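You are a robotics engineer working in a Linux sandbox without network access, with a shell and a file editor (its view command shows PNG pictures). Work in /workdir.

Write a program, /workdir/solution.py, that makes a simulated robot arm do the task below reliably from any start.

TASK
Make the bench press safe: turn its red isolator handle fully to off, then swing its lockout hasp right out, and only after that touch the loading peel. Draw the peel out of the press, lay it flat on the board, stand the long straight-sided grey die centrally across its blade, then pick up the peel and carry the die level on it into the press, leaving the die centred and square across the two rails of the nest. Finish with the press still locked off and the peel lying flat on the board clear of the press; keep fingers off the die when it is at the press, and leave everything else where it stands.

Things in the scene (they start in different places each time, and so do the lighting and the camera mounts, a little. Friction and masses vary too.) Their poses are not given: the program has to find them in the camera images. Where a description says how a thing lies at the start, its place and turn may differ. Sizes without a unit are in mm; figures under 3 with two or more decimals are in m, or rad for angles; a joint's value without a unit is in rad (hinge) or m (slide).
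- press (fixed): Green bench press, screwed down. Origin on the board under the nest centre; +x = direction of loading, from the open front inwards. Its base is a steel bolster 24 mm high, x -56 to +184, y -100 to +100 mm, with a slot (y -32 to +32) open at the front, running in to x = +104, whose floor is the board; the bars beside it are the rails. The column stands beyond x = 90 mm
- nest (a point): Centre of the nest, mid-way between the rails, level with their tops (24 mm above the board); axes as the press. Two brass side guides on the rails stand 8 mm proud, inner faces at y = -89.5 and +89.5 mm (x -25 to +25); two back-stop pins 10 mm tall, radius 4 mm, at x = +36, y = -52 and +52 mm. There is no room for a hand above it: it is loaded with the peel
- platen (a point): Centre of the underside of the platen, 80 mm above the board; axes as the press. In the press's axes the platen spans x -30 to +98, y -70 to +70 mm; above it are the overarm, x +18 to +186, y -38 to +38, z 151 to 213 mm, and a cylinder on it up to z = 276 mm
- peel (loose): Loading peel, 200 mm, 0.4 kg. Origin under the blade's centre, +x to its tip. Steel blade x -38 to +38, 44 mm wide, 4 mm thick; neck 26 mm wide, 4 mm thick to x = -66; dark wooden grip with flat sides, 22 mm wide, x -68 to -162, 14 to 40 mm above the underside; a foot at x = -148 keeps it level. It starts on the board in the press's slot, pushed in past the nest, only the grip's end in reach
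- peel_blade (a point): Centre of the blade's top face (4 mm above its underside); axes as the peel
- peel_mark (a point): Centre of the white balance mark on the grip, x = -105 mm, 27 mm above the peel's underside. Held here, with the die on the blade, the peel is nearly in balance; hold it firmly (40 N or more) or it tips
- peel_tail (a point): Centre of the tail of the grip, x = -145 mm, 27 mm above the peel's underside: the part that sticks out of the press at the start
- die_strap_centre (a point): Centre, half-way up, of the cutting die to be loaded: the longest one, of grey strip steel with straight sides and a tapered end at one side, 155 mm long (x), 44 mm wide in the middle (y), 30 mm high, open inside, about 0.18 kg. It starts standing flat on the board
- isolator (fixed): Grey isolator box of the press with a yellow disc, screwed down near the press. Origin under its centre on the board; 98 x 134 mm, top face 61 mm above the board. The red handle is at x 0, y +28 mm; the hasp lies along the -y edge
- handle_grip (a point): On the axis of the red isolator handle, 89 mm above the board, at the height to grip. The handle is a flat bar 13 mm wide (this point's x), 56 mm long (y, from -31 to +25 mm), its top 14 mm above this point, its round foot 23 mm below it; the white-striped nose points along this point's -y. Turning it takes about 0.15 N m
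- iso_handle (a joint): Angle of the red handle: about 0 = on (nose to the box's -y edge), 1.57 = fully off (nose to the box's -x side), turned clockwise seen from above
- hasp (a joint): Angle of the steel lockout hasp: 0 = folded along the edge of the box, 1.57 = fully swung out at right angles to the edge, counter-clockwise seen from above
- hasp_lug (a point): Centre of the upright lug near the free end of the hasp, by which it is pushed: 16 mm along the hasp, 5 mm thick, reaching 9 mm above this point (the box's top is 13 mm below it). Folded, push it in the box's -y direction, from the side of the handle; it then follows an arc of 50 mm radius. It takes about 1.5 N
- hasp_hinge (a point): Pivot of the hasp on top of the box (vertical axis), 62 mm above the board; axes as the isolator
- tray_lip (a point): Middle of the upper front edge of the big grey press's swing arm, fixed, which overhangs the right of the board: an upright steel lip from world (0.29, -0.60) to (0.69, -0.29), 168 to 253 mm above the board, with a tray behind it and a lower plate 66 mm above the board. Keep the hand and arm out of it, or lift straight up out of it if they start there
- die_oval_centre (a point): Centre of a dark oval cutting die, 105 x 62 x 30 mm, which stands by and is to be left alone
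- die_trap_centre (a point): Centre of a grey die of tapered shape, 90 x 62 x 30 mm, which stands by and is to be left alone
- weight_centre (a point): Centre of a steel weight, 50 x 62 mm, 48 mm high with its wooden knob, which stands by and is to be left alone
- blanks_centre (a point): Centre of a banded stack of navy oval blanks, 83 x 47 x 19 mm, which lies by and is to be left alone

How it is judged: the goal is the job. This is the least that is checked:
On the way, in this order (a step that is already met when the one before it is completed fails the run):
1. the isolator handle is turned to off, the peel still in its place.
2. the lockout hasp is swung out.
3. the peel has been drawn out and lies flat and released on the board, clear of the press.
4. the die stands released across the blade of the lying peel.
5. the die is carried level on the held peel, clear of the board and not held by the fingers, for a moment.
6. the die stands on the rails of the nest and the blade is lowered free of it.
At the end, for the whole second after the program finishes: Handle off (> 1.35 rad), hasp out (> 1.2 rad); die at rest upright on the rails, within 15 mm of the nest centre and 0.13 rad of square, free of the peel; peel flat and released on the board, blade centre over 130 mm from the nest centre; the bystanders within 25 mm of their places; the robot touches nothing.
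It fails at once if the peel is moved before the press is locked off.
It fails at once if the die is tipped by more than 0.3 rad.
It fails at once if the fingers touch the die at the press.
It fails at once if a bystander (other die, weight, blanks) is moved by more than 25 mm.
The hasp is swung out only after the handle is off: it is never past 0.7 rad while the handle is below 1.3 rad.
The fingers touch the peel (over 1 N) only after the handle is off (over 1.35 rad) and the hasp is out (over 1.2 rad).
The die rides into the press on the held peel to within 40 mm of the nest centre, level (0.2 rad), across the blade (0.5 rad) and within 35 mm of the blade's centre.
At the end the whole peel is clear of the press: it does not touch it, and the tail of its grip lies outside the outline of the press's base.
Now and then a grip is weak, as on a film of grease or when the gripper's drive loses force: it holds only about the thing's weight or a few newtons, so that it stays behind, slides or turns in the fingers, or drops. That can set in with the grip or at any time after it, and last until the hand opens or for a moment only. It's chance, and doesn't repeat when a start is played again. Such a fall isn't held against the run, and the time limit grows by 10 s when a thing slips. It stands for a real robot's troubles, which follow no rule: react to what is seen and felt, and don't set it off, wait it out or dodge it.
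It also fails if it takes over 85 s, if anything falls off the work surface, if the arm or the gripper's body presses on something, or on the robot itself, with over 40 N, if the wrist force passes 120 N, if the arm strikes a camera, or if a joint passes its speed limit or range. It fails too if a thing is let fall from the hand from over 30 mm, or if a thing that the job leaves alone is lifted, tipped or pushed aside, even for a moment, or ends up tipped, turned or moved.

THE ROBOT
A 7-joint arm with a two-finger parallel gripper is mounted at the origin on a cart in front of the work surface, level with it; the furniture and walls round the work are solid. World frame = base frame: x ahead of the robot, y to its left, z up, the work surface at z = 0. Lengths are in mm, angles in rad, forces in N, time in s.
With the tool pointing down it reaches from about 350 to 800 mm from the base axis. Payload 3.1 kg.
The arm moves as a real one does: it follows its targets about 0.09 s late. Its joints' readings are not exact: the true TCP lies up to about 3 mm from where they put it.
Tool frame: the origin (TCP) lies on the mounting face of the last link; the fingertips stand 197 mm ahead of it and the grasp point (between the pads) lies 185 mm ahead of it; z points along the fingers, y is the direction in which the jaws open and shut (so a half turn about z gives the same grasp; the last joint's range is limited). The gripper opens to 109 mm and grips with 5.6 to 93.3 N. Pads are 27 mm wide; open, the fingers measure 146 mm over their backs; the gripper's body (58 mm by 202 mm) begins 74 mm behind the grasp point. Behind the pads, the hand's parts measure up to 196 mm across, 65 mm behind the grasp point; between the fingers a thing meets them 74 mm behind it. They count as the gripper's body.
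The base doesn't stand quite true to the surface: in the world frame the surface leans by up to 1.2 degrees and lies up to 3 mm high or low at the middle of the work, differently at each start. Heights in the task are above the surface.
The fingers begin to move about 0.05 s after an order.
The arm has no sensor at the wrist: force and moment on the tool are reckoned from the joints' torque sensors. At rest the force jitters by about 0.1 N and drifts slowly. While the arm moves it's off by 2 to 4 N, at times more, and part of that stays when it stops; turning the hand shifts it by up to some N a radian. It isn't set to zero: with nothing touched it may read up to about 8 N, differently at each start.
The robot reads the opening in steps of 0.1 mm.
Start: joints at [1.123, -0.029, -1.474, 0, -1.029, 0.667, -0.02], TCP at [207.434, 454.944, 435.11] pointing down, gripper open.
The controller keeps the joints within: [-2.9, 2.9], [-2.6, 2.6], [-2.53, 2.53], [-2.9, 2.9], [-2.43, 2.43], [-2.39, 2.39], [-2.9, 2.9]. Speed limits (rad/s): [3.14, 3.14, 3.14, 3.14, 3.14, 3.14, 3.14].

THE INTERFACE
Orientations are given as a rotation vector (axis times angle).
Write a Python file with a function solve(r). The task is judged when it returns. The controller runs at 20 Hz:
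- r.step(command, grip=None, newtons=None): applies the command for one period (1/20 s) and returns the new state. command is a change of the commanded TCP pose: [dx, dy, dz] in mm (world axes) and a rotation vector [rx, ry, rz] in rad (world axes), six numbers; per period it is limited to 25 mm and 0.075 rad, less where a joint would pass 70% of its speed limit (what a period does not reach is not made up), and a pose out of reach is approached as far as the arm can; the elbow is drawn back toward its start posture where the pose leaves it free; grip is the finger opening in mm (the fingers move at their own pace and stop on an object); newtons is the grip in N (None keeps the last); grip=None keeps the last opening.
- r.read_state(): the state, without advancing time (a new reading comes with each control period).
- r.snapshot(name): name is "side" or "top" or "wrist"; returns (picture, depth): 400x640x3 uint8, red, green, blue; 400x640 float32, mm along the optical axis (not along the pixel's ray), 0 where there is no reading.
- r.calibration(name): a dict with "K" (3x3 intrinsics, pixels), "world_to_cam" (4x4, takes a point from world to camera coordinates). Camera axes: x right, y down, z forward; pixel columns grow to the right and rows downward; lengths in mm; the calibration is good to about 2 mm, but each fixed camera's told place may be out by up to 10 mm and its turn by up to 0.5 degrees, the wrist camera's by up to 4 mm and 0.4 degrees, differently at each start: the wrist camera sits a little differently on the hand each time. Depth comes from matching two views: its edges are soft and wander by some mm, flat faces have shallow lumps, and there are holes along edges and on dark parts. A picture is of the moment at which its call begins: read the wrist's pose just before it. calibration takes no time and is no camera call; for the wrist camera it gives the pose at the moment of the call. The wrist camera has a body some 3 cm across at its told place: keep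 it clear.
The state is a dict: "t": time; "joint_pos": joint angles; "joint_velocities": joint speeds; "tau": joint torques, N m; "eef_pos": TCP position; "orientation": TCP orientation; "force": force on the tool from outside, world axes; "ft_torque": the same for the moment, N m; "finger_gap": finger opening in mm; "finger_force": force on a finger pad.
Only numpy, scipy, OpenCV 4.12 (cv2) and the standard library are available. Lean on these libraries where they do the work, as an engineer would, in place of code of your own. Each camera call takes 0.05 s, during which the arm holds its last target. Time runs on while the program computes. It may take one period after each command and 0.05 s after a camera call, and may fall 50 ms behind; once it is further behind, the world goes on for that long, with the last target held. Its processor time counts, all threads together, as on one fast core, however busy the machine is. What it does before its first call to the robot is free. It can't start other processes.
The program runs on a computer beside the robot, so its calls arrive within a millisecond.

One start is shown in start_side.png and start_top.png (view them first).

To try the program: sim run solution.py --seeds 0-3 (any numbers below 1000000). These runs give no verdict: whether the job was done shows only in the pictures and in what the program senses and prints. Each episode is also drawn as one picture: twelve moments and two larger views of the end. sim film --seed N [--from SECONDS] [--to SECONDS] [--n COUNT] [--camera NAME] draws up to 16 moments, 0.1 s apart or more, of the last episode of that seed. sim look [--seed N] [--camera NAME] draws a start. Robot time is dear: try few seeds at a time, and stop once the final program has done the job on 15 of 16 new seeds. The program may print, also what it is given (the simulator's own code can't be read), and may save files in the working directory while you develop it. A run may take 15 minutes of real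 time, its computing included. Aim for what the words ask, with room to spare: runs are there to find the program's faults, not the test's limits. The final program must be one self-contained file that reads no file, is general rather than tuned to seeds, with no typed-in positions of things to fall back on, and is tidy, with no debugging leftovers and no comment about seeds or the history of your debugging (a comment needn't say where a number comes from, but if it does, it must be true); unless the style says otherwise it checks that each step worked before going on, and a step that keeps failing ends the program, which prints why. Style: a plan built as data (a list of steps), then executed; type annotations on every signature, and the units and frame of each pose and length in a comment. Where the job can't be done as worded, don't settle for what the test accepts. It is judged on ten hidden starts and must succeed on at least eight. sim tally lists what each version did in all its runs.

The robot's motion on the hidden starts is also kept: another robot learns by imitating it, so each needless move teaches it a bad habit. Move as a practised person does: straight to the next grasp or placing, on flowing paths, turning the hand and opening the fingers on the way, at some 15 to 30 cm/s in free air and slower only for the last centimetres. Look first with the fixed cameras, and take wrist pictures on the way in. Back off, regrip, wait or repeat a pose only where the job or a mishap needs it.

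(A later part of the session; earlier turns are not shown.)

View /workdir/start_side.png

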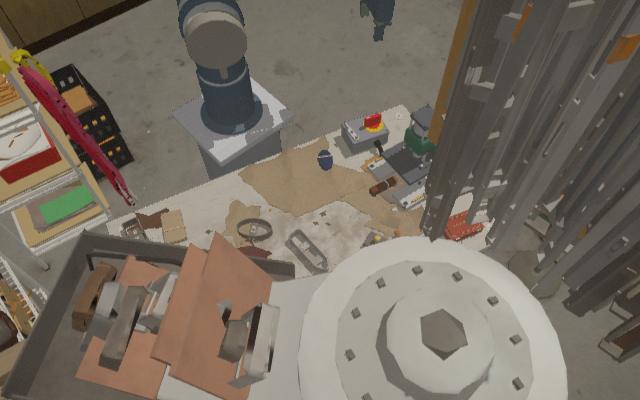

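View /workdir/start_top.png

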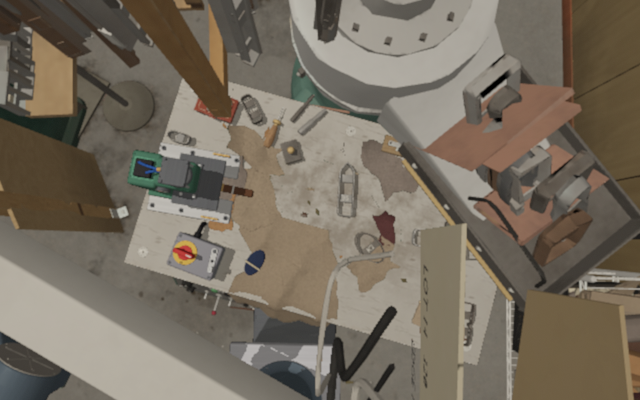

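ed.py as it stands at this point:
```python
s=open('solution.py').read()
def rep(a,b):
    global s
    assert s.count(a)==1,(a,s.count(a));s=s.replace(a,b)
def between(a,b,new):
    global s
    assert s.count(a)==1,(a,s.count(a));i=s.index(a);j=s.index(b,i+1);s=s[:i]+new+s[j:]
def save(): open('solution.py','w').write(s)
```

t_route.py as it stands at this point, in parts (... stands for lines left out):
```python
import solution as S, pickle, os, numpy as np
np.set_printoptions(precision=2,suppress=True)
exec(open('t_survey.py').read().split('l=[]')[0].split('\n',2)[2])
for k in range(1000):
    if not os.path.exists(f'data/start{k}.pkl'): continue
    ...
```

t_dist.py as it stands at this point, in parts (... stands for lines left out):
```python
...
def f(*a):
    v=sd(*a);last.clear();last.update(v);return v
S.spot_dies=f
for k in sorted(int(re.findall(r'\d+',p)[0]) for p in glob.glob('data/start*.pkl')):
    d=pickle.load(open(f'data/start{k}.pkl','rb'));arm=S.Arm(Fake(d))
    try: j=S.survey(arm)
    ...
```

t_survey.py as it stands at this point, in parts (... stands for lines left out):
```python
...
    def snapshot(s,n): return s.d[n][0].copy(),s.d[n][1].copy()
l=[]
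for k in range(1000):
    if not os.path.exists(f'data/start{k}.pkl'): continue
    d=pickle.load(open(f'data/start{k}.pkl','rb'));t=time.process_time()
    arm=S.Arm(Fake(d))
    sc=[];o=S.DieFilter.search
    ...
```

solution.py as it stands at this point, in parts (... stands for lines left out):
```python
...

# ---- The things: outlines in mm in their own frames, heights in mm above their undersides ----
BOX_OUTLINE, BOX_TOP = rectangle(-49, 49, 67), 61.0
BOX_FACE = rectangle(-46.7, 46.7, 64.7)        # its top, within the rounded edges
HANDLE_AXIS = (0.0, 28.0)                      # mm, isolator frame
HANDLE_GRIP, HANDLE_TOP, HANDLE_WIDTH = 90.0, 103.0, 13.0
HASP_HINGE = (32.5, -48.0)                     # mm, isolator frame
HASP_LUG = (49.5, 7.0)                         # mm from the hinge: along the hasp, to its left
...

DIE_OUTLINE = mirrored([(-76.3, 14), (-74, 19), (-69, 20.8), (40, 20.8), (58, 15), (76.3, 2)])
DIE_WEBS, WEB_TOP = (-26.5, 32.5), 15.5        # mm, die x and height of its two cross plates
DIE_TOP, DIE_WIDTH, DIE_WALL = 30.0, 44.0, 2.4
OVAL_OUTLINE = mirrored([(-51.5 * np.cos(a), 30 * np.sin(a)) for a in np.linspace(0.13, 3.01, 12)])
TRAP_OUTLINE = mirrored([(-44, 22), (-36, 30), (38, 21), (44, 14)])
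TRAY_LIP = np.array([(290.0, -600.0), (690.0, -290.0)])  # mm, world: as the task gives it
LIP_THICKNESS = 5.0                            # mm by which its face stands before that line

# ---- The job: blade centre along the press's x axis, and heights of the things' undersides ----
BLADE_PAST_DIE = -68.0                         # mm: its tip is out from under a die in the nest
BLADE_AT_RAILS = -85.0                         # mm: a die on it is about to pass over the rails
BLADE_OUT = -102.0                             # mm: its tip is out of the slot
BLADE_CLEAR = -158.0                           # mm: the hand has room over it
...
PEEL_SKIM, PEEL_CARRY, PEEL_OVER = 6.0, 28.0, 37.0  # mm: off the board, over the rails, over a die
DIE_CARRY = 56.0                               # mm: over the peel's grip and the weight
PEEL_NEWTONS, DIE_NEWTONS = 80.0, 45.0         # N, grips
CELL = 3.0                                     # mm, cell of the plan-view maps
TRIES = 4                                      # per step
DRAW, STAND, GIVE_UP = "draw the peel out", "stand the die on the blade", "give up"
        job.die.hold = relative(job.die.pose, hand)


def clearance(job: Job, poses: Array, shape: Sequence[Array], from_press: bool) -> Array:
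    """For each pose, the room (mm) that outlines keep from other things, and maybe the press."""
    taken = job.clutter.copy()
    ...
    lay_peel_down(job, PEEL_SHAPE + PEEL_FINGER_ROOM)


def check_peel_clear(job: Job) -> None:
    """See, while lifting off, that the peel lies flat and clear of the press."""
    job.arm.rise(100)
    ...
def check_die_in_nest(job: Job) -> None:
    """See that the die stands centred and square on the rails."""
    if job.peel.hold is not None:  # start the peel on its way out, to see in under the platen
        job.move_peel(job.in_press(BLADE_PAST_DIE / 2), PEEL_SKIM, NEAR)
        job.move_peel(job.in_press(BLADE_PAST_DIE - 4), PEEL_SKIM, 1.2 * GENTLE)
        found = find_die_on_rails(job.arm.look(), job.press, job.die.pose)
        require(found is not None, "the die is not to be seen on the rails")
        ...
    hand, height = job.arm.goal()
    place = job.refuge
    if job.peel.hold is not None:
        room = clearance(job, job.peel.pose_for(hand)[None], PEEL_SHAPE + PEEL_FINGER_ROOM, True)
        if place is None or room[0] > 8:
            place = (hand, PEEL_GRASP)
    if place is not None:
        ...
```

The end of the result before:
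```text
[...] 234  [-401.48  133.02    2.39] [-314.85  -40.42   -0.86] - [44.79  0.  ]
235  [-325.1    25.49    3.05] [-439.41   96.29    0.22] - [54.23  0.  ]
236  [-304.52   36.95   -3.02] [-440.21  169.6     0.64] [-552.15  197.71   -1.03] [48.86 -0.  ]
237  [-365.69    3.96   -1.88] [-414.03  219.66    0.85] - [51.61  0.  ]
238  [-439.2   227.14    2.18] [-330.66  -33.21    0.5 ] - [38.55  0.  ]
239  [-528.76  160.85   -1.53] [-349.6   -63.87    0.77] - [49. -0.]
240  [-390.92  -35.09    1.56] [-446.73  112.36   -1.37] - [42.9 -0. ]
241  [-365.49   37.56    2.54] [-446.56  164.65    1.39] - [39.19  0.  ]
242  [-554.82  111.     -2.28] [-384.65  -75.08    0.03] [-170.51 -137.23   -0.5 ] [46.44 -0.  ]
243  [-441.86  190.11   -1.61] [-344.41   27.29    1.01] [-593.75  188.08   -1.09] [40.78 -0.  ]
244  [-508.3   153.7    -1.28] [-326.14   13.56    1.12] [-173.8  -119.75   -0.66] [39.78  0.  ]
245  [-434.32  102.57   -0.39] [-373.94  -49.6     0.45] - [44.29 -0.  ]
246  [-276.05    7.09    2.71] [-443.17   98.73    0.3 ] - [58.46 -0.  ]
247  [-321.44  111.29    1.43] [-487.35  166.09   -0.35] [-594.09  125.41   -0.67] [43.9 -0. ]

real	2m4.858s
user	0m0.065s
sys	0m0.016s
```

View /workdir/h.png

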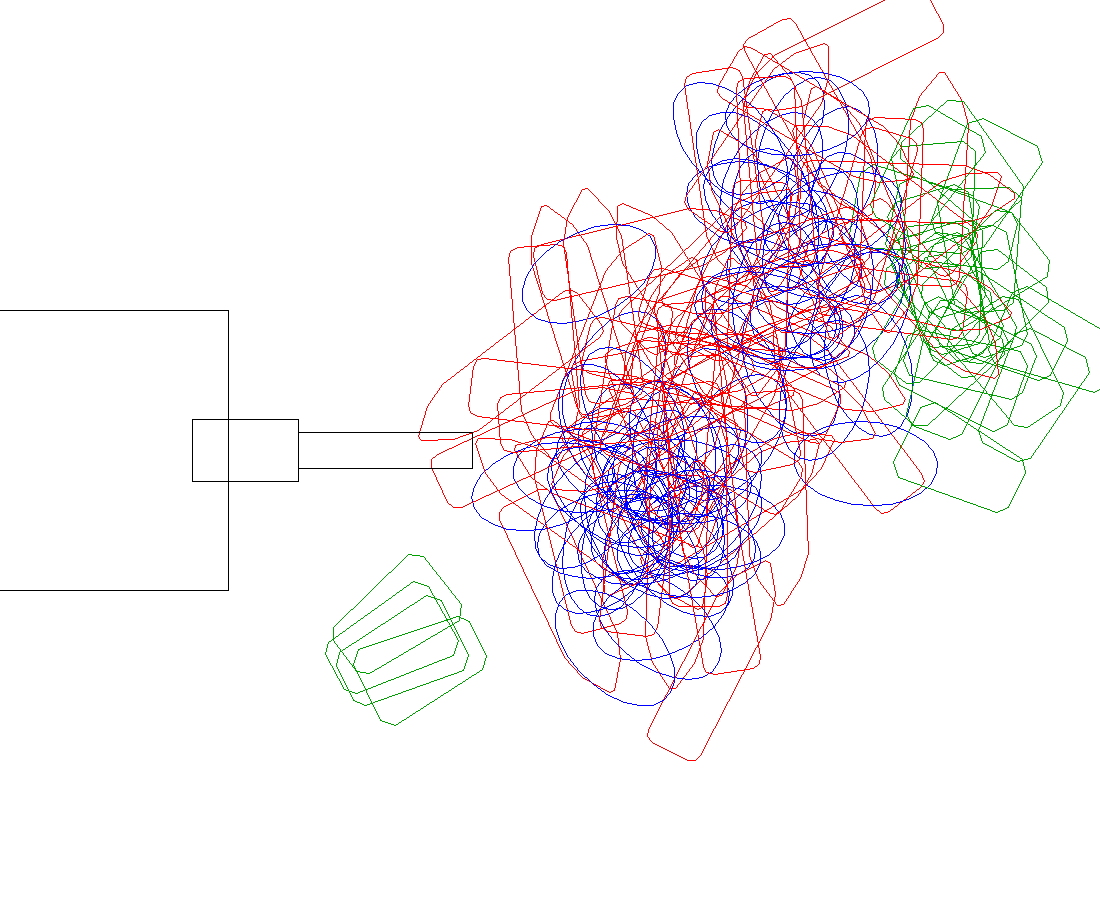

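```bash
cd /workdir && cp solution.py v12.py && cat > e23.py <<'E'
from ed import *
rep('''BLADE_PAST_DIE = -68.0                         # mm: its tip is out from under a die in the nest
''','''BLADE_GRIP_FREE = 18.0                         # mm: the grip is out from under the platen
BLADE_PAST_DIE = -72.0                         # mm: its tip is out from under a die in the nest
''')
rep('''DIE_TOP, DIE_WIDTH, DIE_WALL = 30.0, 44.0, 2.4
''','''DIE_TOP, DIE_WIDTH, DIE_WALL = 30.0, 44.0, 2.4
DIE_FINGER_ROOM = rectangle(-10, 4, 36)        # die frame: where the pads come down beside it
''')
between('def clearance(','def check_peel_clear(','''def clearance(job: Job, poses: Array, shape: Sequence[Array], others: Sequence[Array]) -> Array:
    """For each pose, the room (mm) that a shape keeps from the clutter and `others` (mm, board)."""
    taken = job.clutter.copy()
    for outline in (from_frame(job.isolator, BOX_AND_HASP), *others):
        job.grid.fill(taken, outline)
    room = cv2.distanceTransform(1 - taken, cv2.DIST_L2, 5) * CELL
    x, y = along_outlines(shape, 14.0).T
    cos, sin = np.cos(poses[:, 2:]), np.sin(poses[:, 2:])
    points = np.dstack([poses[:, :1] + cos * x - sin * y, poses[:, 1:2] + sin * x + cos * y])
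    cells = np.clip(job.grid.cells(points), 0, np.array(job.grid.shape) - 1)
    return room[cells[..., 0], cells[..., 1]].min(1)


def room_to_lie(job: Job, poses: Array) -> Array:
    """For each pose, the room (mm) for the peel to lie there and for the fingers to let it go."""
    others = [from_frame(job.press, BOLSTER_OUTLINE)]
    if job.die.lift == 0:
        others += [from_frame(job.die.pose, outline) for outline in (DIE_OUTLINE, DIE_FINGER_ROOM)]
    return clearance(job, poses, PEEL_SHAPE + PEEL_FINGER_ROOM, others)


def room_to_pass(job: Job, poses: Array) -> Array:
    """For each pose, the room (mm) between the held peel and the loose things on the board."""
    x = job.peel.hold[0]
    shape = PEEL_SHAPE + [rectangle(x - PAD_HALF_WIDTH, x + PAD_HALF_WIDTH, 30)]
    others = [from_frame(job.die.pose, DIE_OUTLINE)] if job.die.lift == 0 else []
    return clearance(job, poses, shape, others)


def is_blocked(job: Job, start: Array, end: Array) -> bool:
    """Whether a loose thing stands near the way of the held peel between two poses."""
    poses = np.linspace(start, np.append(end[:2], start[2] + wrap(end[2] - start[2])), 10)
    return bool(room_to_pass(job, poses).min() < PASSING_ROOM)


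def free_place(job: Job) -> Array:
    """A pose with room for the peel, and for a die yet to go on it, near the mouth of the slot."""
    back, aside, yaw = (axis.ravel() for axis in np.meshgrid(  # mm, mm, rad, press frame
        (0, 15, 30, 50, 75), np.arange(-105, 106, 15), np.linspace(-1.1, 1.1, 23)))
    places = np.c_[from_frame(job.press, np.c_[BLADE_CLEAR - back, aside]), job.press[2] + yaw]
    room = room_to_lie(job, places)
    if job.die.lift != RAIL_TOP:
        room = np.minimum(room, clearance(job, places, DIE_ROOM, []))
    effort = (back + abs(aside) + 120 * abs(yaw)
              + 0.5 * np.maximum(27 - room, 0) ** 2 + 40 * np.maximum(PASSING_ROOM - room, 0))
    require(room[effort.argmin()] > 5, "there is no room on the board for the peel", GIVE_UP)
    return places[effort.argmin()]


def free_to_lift(job: Job) -> Array:
    """The first pose on the peel's way out of the slot from which it can be lifted.

    With the die on the rails that is far out, so the tail is swung aside if a thing is in line.
    """
    if job.die.lift != RAIL_TOP:
        return job.in_press(BLADE_GRIP_FREE)
    pivot = -45.0  # mm, press x: the middle of what is then still in the slot
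    poses = np.array([compose(compose(job.press, (pivot, 0, yaw)), (BLADE_PAST_DIE - pivot, 0, 0))
                      for yaw in (0, -0.12, 0.12, -0.24, 0.24)])
    return poses[np.minimum(room_to_pass(job, poses), PASSING_ROOM).argmax()]


def lay_peel_down(job: Job) -> None:
    """Draw the held peel out, over whatever is in its way, and lay it where there is room."""
    arm, place = job.arm, free_place(job)
    start = job.peel.pose_for(arm.goal()[0])
    out = job.in_press(BLADE_OUT) if job.depth(start) > BLADE_OUT else start
    over = is_blocked(job, start, out) or is_blocked(job, out, place)
    arm.rise(PEEL_GRASP + PEEL_SKIM, GENTLE)
    corner = free_to_lift(job) if over else out
    if job.depth(corner) < job.depth(start) - 2:
        job.move_peel(corner, PEEL_SKIM, CARRY)
    if over:
        arm.least_grip = PEEL_NEWTONS / 2
        arm.rise(PEEL_GRASP + PEEL_OVER, NEAR)
        view = arm.look()
        hand, height = arm.now()
        expected = job.peel.pose_for(hand)
        slip = relative(expected, find_peel(view, expected, height - PEEL_GRASP))[0]  # mm, peel x
        require(abs(slip) < 10, "the peel slipped in the fingers")
        arm.least_grip, job.refuge = 0.0, (job.peel.hand_for(place), PEEL_GRASP)
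    job.move_peel(place, PEEL_OVER if over else PEEL_SKIM, CARRY)
    arm.touch_down(job.peel.hand_for(place), PEEL_GRASP, GENTLE)
    job.let_go(44)


def draw_peel(job: Job) -> None:
    """Take the peel out of the press and lay it where the die has room on it."""
    view = look_at_peel(job)
    if job.depth(job.peel.pose) > 0:  # still in its place, where the platen is in full view
        job.press = find_top_face(view, PLATEN_FACE, PLATEN_TOP, job.press, "platen")
    take_peel(job)
    lay_peel_down(job)


def park_peel(job: Job) -> None:
    """Take the empty peel out of the press and lay it down."""
    if job.peel.hold is None:
        look_at_peel(job)
        take_peel(job)
    lay_peel_down(job)


''')
rep('''BOX_FACE = rectangle(-46.7, 46.7, 64.7)        # its top, within the rounded edges
''','''BOX_FACE = rectangle(-46.7, 46.7, 64.7)        # its top, within the rounded edges
BOX_AND_HASP = rectangle(-49, 49, 110)         # with the hasp swung out
''')
rep('''CELL = 3.0 ''','''PASSING_ROOM = 14.0                            # mm, kept between the peel and things beside it
CELL = 3.0 ''')
rep('job.move_peel(job.in_press(BLADE_PAST_DIE - 4), PEEL_SKIM, 1.2 * GENTLE)','job.move_peel(free_to_lift(job), PEEL_SKIM, 1.2 * GENTLE)')
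rep('job.move_peel(job.in_press(BLADE_PAST_DIE / 2), PEEL_SKIM, NEAR)','job.move_peel(job.in_press(BLADE_PAST_DIE / 2 + 2), PEEL_SKIM, NEAR)')
rep('''        room = clearance(job, job.peel.pose_for(hand)[None], PEEL_SHAPE + PEEL_FINGER_ROOM, True)
        if place is None or room[0] > 8:''','''        if place is None or room_to_lie(job, job.peel.pose_for(hand)[None])[0] > 8:''')
save()
E
python3 e23.py; python3 -m pyflakes solution.py; cat > t_plan.py <<'E'
import solution as S, pickle, os, time, numpy as np,cv2,glob,re,sys
np.set_printoptions(precision=2,suppress=True)
exec(open('t_survey.py').read().split('l=[]')[0].split('\n',2)[2])
l=[]
for k in sorted(int(re.findall(r'\d+',p)[0]) for p in glob.glob('data/start*.pkl')):
    d=pickle.load(open(f'data/start{k}.pkl','rb'));arm=S.Arm(Fake(d));j=S.survey(arm)
    t=time.process_time();pl=S.free_place(j);t=time.process_time()-t
    j.peel.hold=np.array([-147,0,0.]);out=j.in_press(S.BLADE_OUT)
    r=S.room_to_lie(j,pl[None])[0],S.clearance(j,pl[None],S.DIE_ROOM,[])[0]
    ov=S.is_blocked(j,j.peel.pose,out) or S.is_blocked(j,out,pl)
    j.peel0=j.peel.pose;j.peel.pose=pl;arm.go(S.compose(pl,(-147,0,0)),100,200);h,g=S.choose_die_hold(j,np.empty((0,2)))
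    j.peel.hold=np.array([-105,0,0.]);j.die.lift=4;lo=S.is_blocked(j,pl,j.in_press(-108))
    j.die.lift=24;pk=S.free_place(j);f=S.free_to_lift(j);po=S.is_blocked(j,f,out) or S.is_blocked(j,out,pk)
    print(k,f'{t:.3f}',S.relative(j.press,pl),np.round(r),'OVER'*ov,'| load','OVER'*lo,'| park',S.relative(j.press,pk),'OVER'*po,round(S.relative(j.press,f)[2],2),S.room_to_pass(j,f[None]).round(),g.width,round(S.lip_room(S.compose(j.die.pose,h))[0]))
    if k<100: continue
    top=arm.picture('top');top.level(S.fit_board(top.low_points(),3.))
    im=top.plan_view(top.rgb[...,::-1],j.grid,20.).astype(np.uint8);Z=2
    im=cv2.resize(im,None,fx=Z,fy=Z,interpolation=cv2.INTER_CUBIC)
    cv2.drawContours(im,cv2.findContours(cv2.resize(j.clutter,None,fx=Z,fy=Z,interpolation=0),cv2.RETR_LIST,1)[0],-1,(0,0,255))
    def dr(p,o,c): cv2.polylines(im,[((S.from_frame(p,o)-j.grid.corner)/3*Z+.5).round().astype(np.int32)[:,::-1].copy()],True,c)
    dr(j.isolator,S.BOX_OUTLINE,(255,255,0));dr(j.press,S.BOLSTER_OUTLINE,(255,255,0));dr(j.peel0,S.GRIP_OUTLINE,(0,255,255));dr(j.die.pose,S.DIE_OUTLINE*(1.12,1.4),(0,255,0))
    for q in S.PEEL_SHAPE+S.DIE_ROOM[:1]: dr(pl,q,(255,0,0))
    im=im[::-1,::-1][20:340].copy();cv2.putText(im,str(k),(5,20),0,.7,(0,255,255),2);l.append(im)
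while len(l)%15: l.append(l[0]*0)
for n,i in zip('abcdefg',range(0,len(l),15)): cv2.imwrite(n+'.png',np.vstack([np.hstack(l[a:a+3]) for a in range(i,i+15,3)]))
E
python3 t_plan.py
```

```text
0 0.010 [-158.    -0.    -0.4] [23. 26.]  | load  | park [-158.    -0.    -0.4]  0.0 [65.] 44.0 28
1 0.014 [-158.    15.    -0.6] [28. 28.] OVER | load  | park [-158.   -0.    0.]  0.0 [21.] 44.0 94
2 0.013 [-158.    15.    -0.2] [26. 52.] OVER | load  | park [-158.    0.    0.]  0.0 [86.] 44.0 104
3 0.008 [-158.     0.    -0.4] [25. 32.]  | load  | park [-158.     0.    -0.4]  0.0 [42.] 44.0 58
4 0.008 [-158.   -0.    0.] [36. 26.] OVER | load  | park [-158.   -0.    0.]  0.0 [22.] 44.0 33
5 0.008 [-173.     0.     0.3] [23. 22.]  | load  | park [-158.    0.    0.]  0.0 [24.] 44.0 177
6 0.013 [-158.   -0.    0.] [45. 35.]  | load  | park [-158.   -0.    0.]  0.0 [80.] 44.0 90
7 0.012 [-158.    -0.    -0.2] [32. 26.]  | load  | park [-158.    -0.    -0.2]  0.0 [69.] 44.0 23
8 0.012 [-158.   -0.    0.] [32. 36.]  | load  | park [-158.   -0.    0.]  0.0 [37.] 44.0 71
9 0.011 [-158.    30.    -0.1] [23. 30.]  | load  | park [-158.    0.    0.]  0.0 [30.] 44.0 27
10 0.009 [-158.    45.    -0.3] [26. 27.] OVER | load OVER | park [-158.    45.    -0.3] OVER 0.0 [24.] 44.0 130
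11 0.013 [-158.    -0.    -0.3] [24. 40.]  | load  | park [-158.    -0.    -0.3]  0.0 [74.] 44.0 149
12 0.012 [-158.   15.    0.] [36. 33.]  | load  | park [-158.    0.    0.]  0.0 [66.] 44.0 98
13 0.011 [-158.     0.    -0.4] [25. 37.]  | load  | park [-158.     0.    -0.4]  0.0 [39.] 44.0 75
14 0.012 [-158.    0.    0.] [52. 27.]  | load  | park [-158.    0.    0.]  0.0 [25.] 44.0 94
15 0.012 [-158.    0.    0.] [34. 28.]  | load  | park [-158.    0.    0.]  0.0 [60.] 44.0 117
16 0.015 [-158.   -0.    0.] [29. 35.]  | load  | park [-158.   -0.    0.]  0.0 [49.] 44.0 11
17 0.012 [-158.    -0.    -0.6] [25. 26.] OVER | load  | park [-158.    -0.    -0.6]  0.0 [66.] 44.0 102
18 0.013 [-158.    -0.    -0.9] [33. 40.] OVER | load OVER | park [-158.    -0.    -0.9]  0.0 [61.] 44.0 43
20 0.009 [-158.     0.     0.1] [29. 28.]  | load  | park [-158.    0.    0.]  0.0 [21.] 44.0 114
21 0.009 [-158.    -0.    -0.6] [32. 26.]  | load  | park [-158.   -0.    0.]  0.0 [72.] 44.0 85
22 0.011 [-158.    -0.     0.2] [28. 23.]  | load  | park [-158.   -0.    0.]  0.0 [55.] 44.0 89
23 0.012 [-158.     0.    -0.3] [34. 43.]  | load  | park [-158.     0.    -0.3]  0.0 [63.] 44.0 121
109 0.010 [-158.   -30.     0.3] [20. 15.] OVER | load  | park [-158.   -0.    0.]  0.0 [75.] 44.0 185
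200 0.010 [-158.   30.    0.] [24. 44.]  | load  | park [-158.    -0.     0.1]  0.0 [62.] 44.0 114
201 0.010 [-188.    15.    -0.2] [35. 29.]  | load  | park [-158.   -0.    0.]  0.0 [23.] 44.0 108
202 0.009 [-208.    -0.     0.7] [23. 29.] OVER | load  | park [-158.   -0.    0.]  0.0 [18.] 44.0 160
203 0.008 [-158.    0.    0.] [57. 51.]  | load  | park [-158.    0.    0.]  0.0 [66.] 44.0 151
204 0.009 [-158.   15.    0.] [23. 33.]  | load  | park [-158.    -0.    -0.1]  0.0 [56.] 44.0 99
205 0.013 [-173.    45.    -0.1] [ 9. 27.] OVER | load OVER | park [-158.    60.    -0.1] OVER -0.24 [15.] 44.0 177
206 0.012 [-158.    30.    -0.3] [26. 36.] OVER | load OVER | park [-158.     0.    -0.5] OVER -0.24 [16.] 44.0 120
207 0.013 [-158.   -0.    0.] [24. 34.]  | load  | park [-158.   -0.    0.]  0.0 [70.] 44.0 162
208 0.012 [-158.    -0.    -0.2] [26. 31.]  | load  | park [-158.    -0.    -0.2]  0.0 [79.] 44.0 88
209 0.012 [-158.   -0.   -1.] [24. 25.]  | load  | park [-158.   -0.    0.]  0.0 [29.] 44.0 154
210 0.013 [-158.    0.    0.] [64. 23.]  | load  | park [-158.    0.    0.]  0.0 [70.] 2.4 9
211 0.011 [-158.    30.    -0.2] [26. 22.] OVER | load OVER | park [-158.     0.    -0.4] OVER -0.24 [15.] 44.0 102
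212 0.013 [-158.    15.    -0.6] [34. 31.] OVER | load  | park [-158.   -0.    0.]  0.0 [61.] 44.0 107
213 0.013 [-158.   15.    0.] [35. 36.]  | load  | park [-158.    0.    0.]  0.0 [43.] 44.0 78
214 0.013 [-158.    30.    -0.2] [25. 26.]  | load  | park [-158.   -0.    0.]  0.0 [49.] 44.0 38
215 0.013 [-158.     0.    -0.3] [31. 29.]  | load  | park [-158.     0.    -0.3]  0.0 [57.] 44.0 105
216 0.010 [-158.     0.    -0.7] [32. 29.]  | load  | park [-158.     0.    -0.2]  0.0 [64.] 44.0 83
217 0.009 [-158.    30.     0.5] [26. 25.]  | load  | park [-158.    0.    0.]  0.0 [85.] 44.0 107
218 0.009 [-158.    0.    0.] [24. 23.]  | load  | park [-158.    0.    0.]  0.0 [68.] 44.0 140
219 0.014 [-158.    30.    -0.5] [31. 36.] OVER | load  | park [-158.    0.    0.]  0.0 [24.] 44.0 122
220 0.010 [-158.    -0.    -0.7] [36. 29.] OVER | load OVER | park [-158.    -0.    -0.7] OVER -0.12 [16.] 44.0 89
221 0.015 [-158.    0.    0.] [21. 33.]  | load  | park [-158.    0.    0.]  0.0 [16.] 44.0 67
222 0.016 [-158.     0.    -0.3] [35. 42.]  | load  | park [-158.     0.    -0.3]  0.0 [61.] 44.0 29
223 0.009 [-158.    45.    -0.3] [28. 36.] OVER | load OVER | park [-158.   -0.    0.] OVER -0.24 [19.] 44.0 153
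224 0.016 [-158.    -0.    -0.4] [22. 26.]  | load  | park [-158.    -0.    -0.5]  0.0 [25.] 44.0 134
225 0.010 [-158.   -0.    0.] [39. 45.]  | load  | park [-158.   -0.    0.]  0.0 [69.] 44.0 81
226 0.009 [-158.     0.    -0.8] [31. 42.]  | load  | park [-158.    0.    0.]  0.0 [72.] 44.0 84
227 0.010 [-158.   15.    0.] [46. 27.] OVER | load  | park [-158.    0.    0.]  0.0 [19.] 44.0 138
228 0.011 [-158.   15.    0.] [36. 28.] OVER | load OVER | park [-158.    0.    0.] OVER -0.24 [15.] 44.0 81
229 0.010 [-188.    -0.     0.5] [23. 22.] OVER | load OVER | park [-173.   -0.    0.] OVER -0.24 [19.] 44.0 173
230 0.010 [-158.    0.    0.] [18. 19.] OVER | load OVER | park [-158.     0.    -0.3] OVER -0.24 [19.] 44.0 77
231 0.008 [-158.    0.    0.] [54. 24.]  | load  | park [-158.    0.    0.]  0.0 [67.] 44.0 9
232 0.014 [-158.     0.    -0.1] [24. 30.]  | load  | park [-158.     0.    -0.1]  0.0 [52.] 44.0 128
233 0.009 [-158.    -0.    -0.6] [26. 33.] OVER | load OVER | park [-158.    -0.    -0.6] OVER 0.0 [49.] 44.0 35
234 0.009 [-158.    15.    -0.4] [33. 32.]  | load  | park [-158.    -0.    -0.4]  0.0 [55.] 44.0 134
235 0.009 [-188.   -15.     0.5] [22. 26.] OVER | load  | park [-158.   -0.    0.]  0.0 [72.] 44.0 131
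236 0.010 [-158.    -0.     0.5] [17. 22.] OVER | load  | park [-158.   -0.    0.]  0.0 [61.] 44.0 176
237 0.009 [-158.    15.    -0.7] [28. 27.]  | load  | park [-158.    0.    0.]  0.0 [54.] 44.0 60
238 0.009 [-158.    15.    -0.4] [26. 34.] OVER | load OVER | park [-158.    15.    -0.4]  0.0 [49.] 44.0 159
239 0.009 [-158.    -0.    -0.3] [31. 40.]  | load  | park [-158.    -0.    -0.3]  0.0 [70.] 44.0 66
240 0.014 [-158.    -0.     0.1] [31. 26.] OVER | load OVER | park [-158.   -0.    0.] OVER -0.12 [16.] 44.0 10
241 0.011 [-158.    -0.    -0.6] [22. 24.] OVER | load  | park [-158.   -0.    0.]  0.0 [70.] 44.0 105
242 0.012 [-158.   15.    0.] [40. 32.]  | load  | park [-158.    0.    0.]  0.0 [64.] 44.0 84
243 0.013 [-158.    -0.    -0.8] [23. 32.]  | load  | park [-158.    -0.    -0.8]  0.0 [27.] 44.0 77
244 0.014 [-158.    30.    -0.7] [22. 30.] OVER | load OVER | park [-158.     0.    -0.8] OVER 0.0 [45.] 44.0 40
245 0.010 [-158.     0.    -0.3] [28. 33.]  | load  | park [-158.     0.    -0.3]  0.0 [80.] 44.0 124
246 0.011 [-158.    30.    -0.8] [26. 49.] OVER | load  | park [-158.   -0.    0.]  0.0 [78.] 44.0 149
247 0.014 [-158.    30.     0.4] [23. 31.]  | load  | park [-158.    0.    0.]  0.0 [34.] 44.0 172
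```

View /workdir/a.png

View /workdir/b.png

View /workdir/c.png

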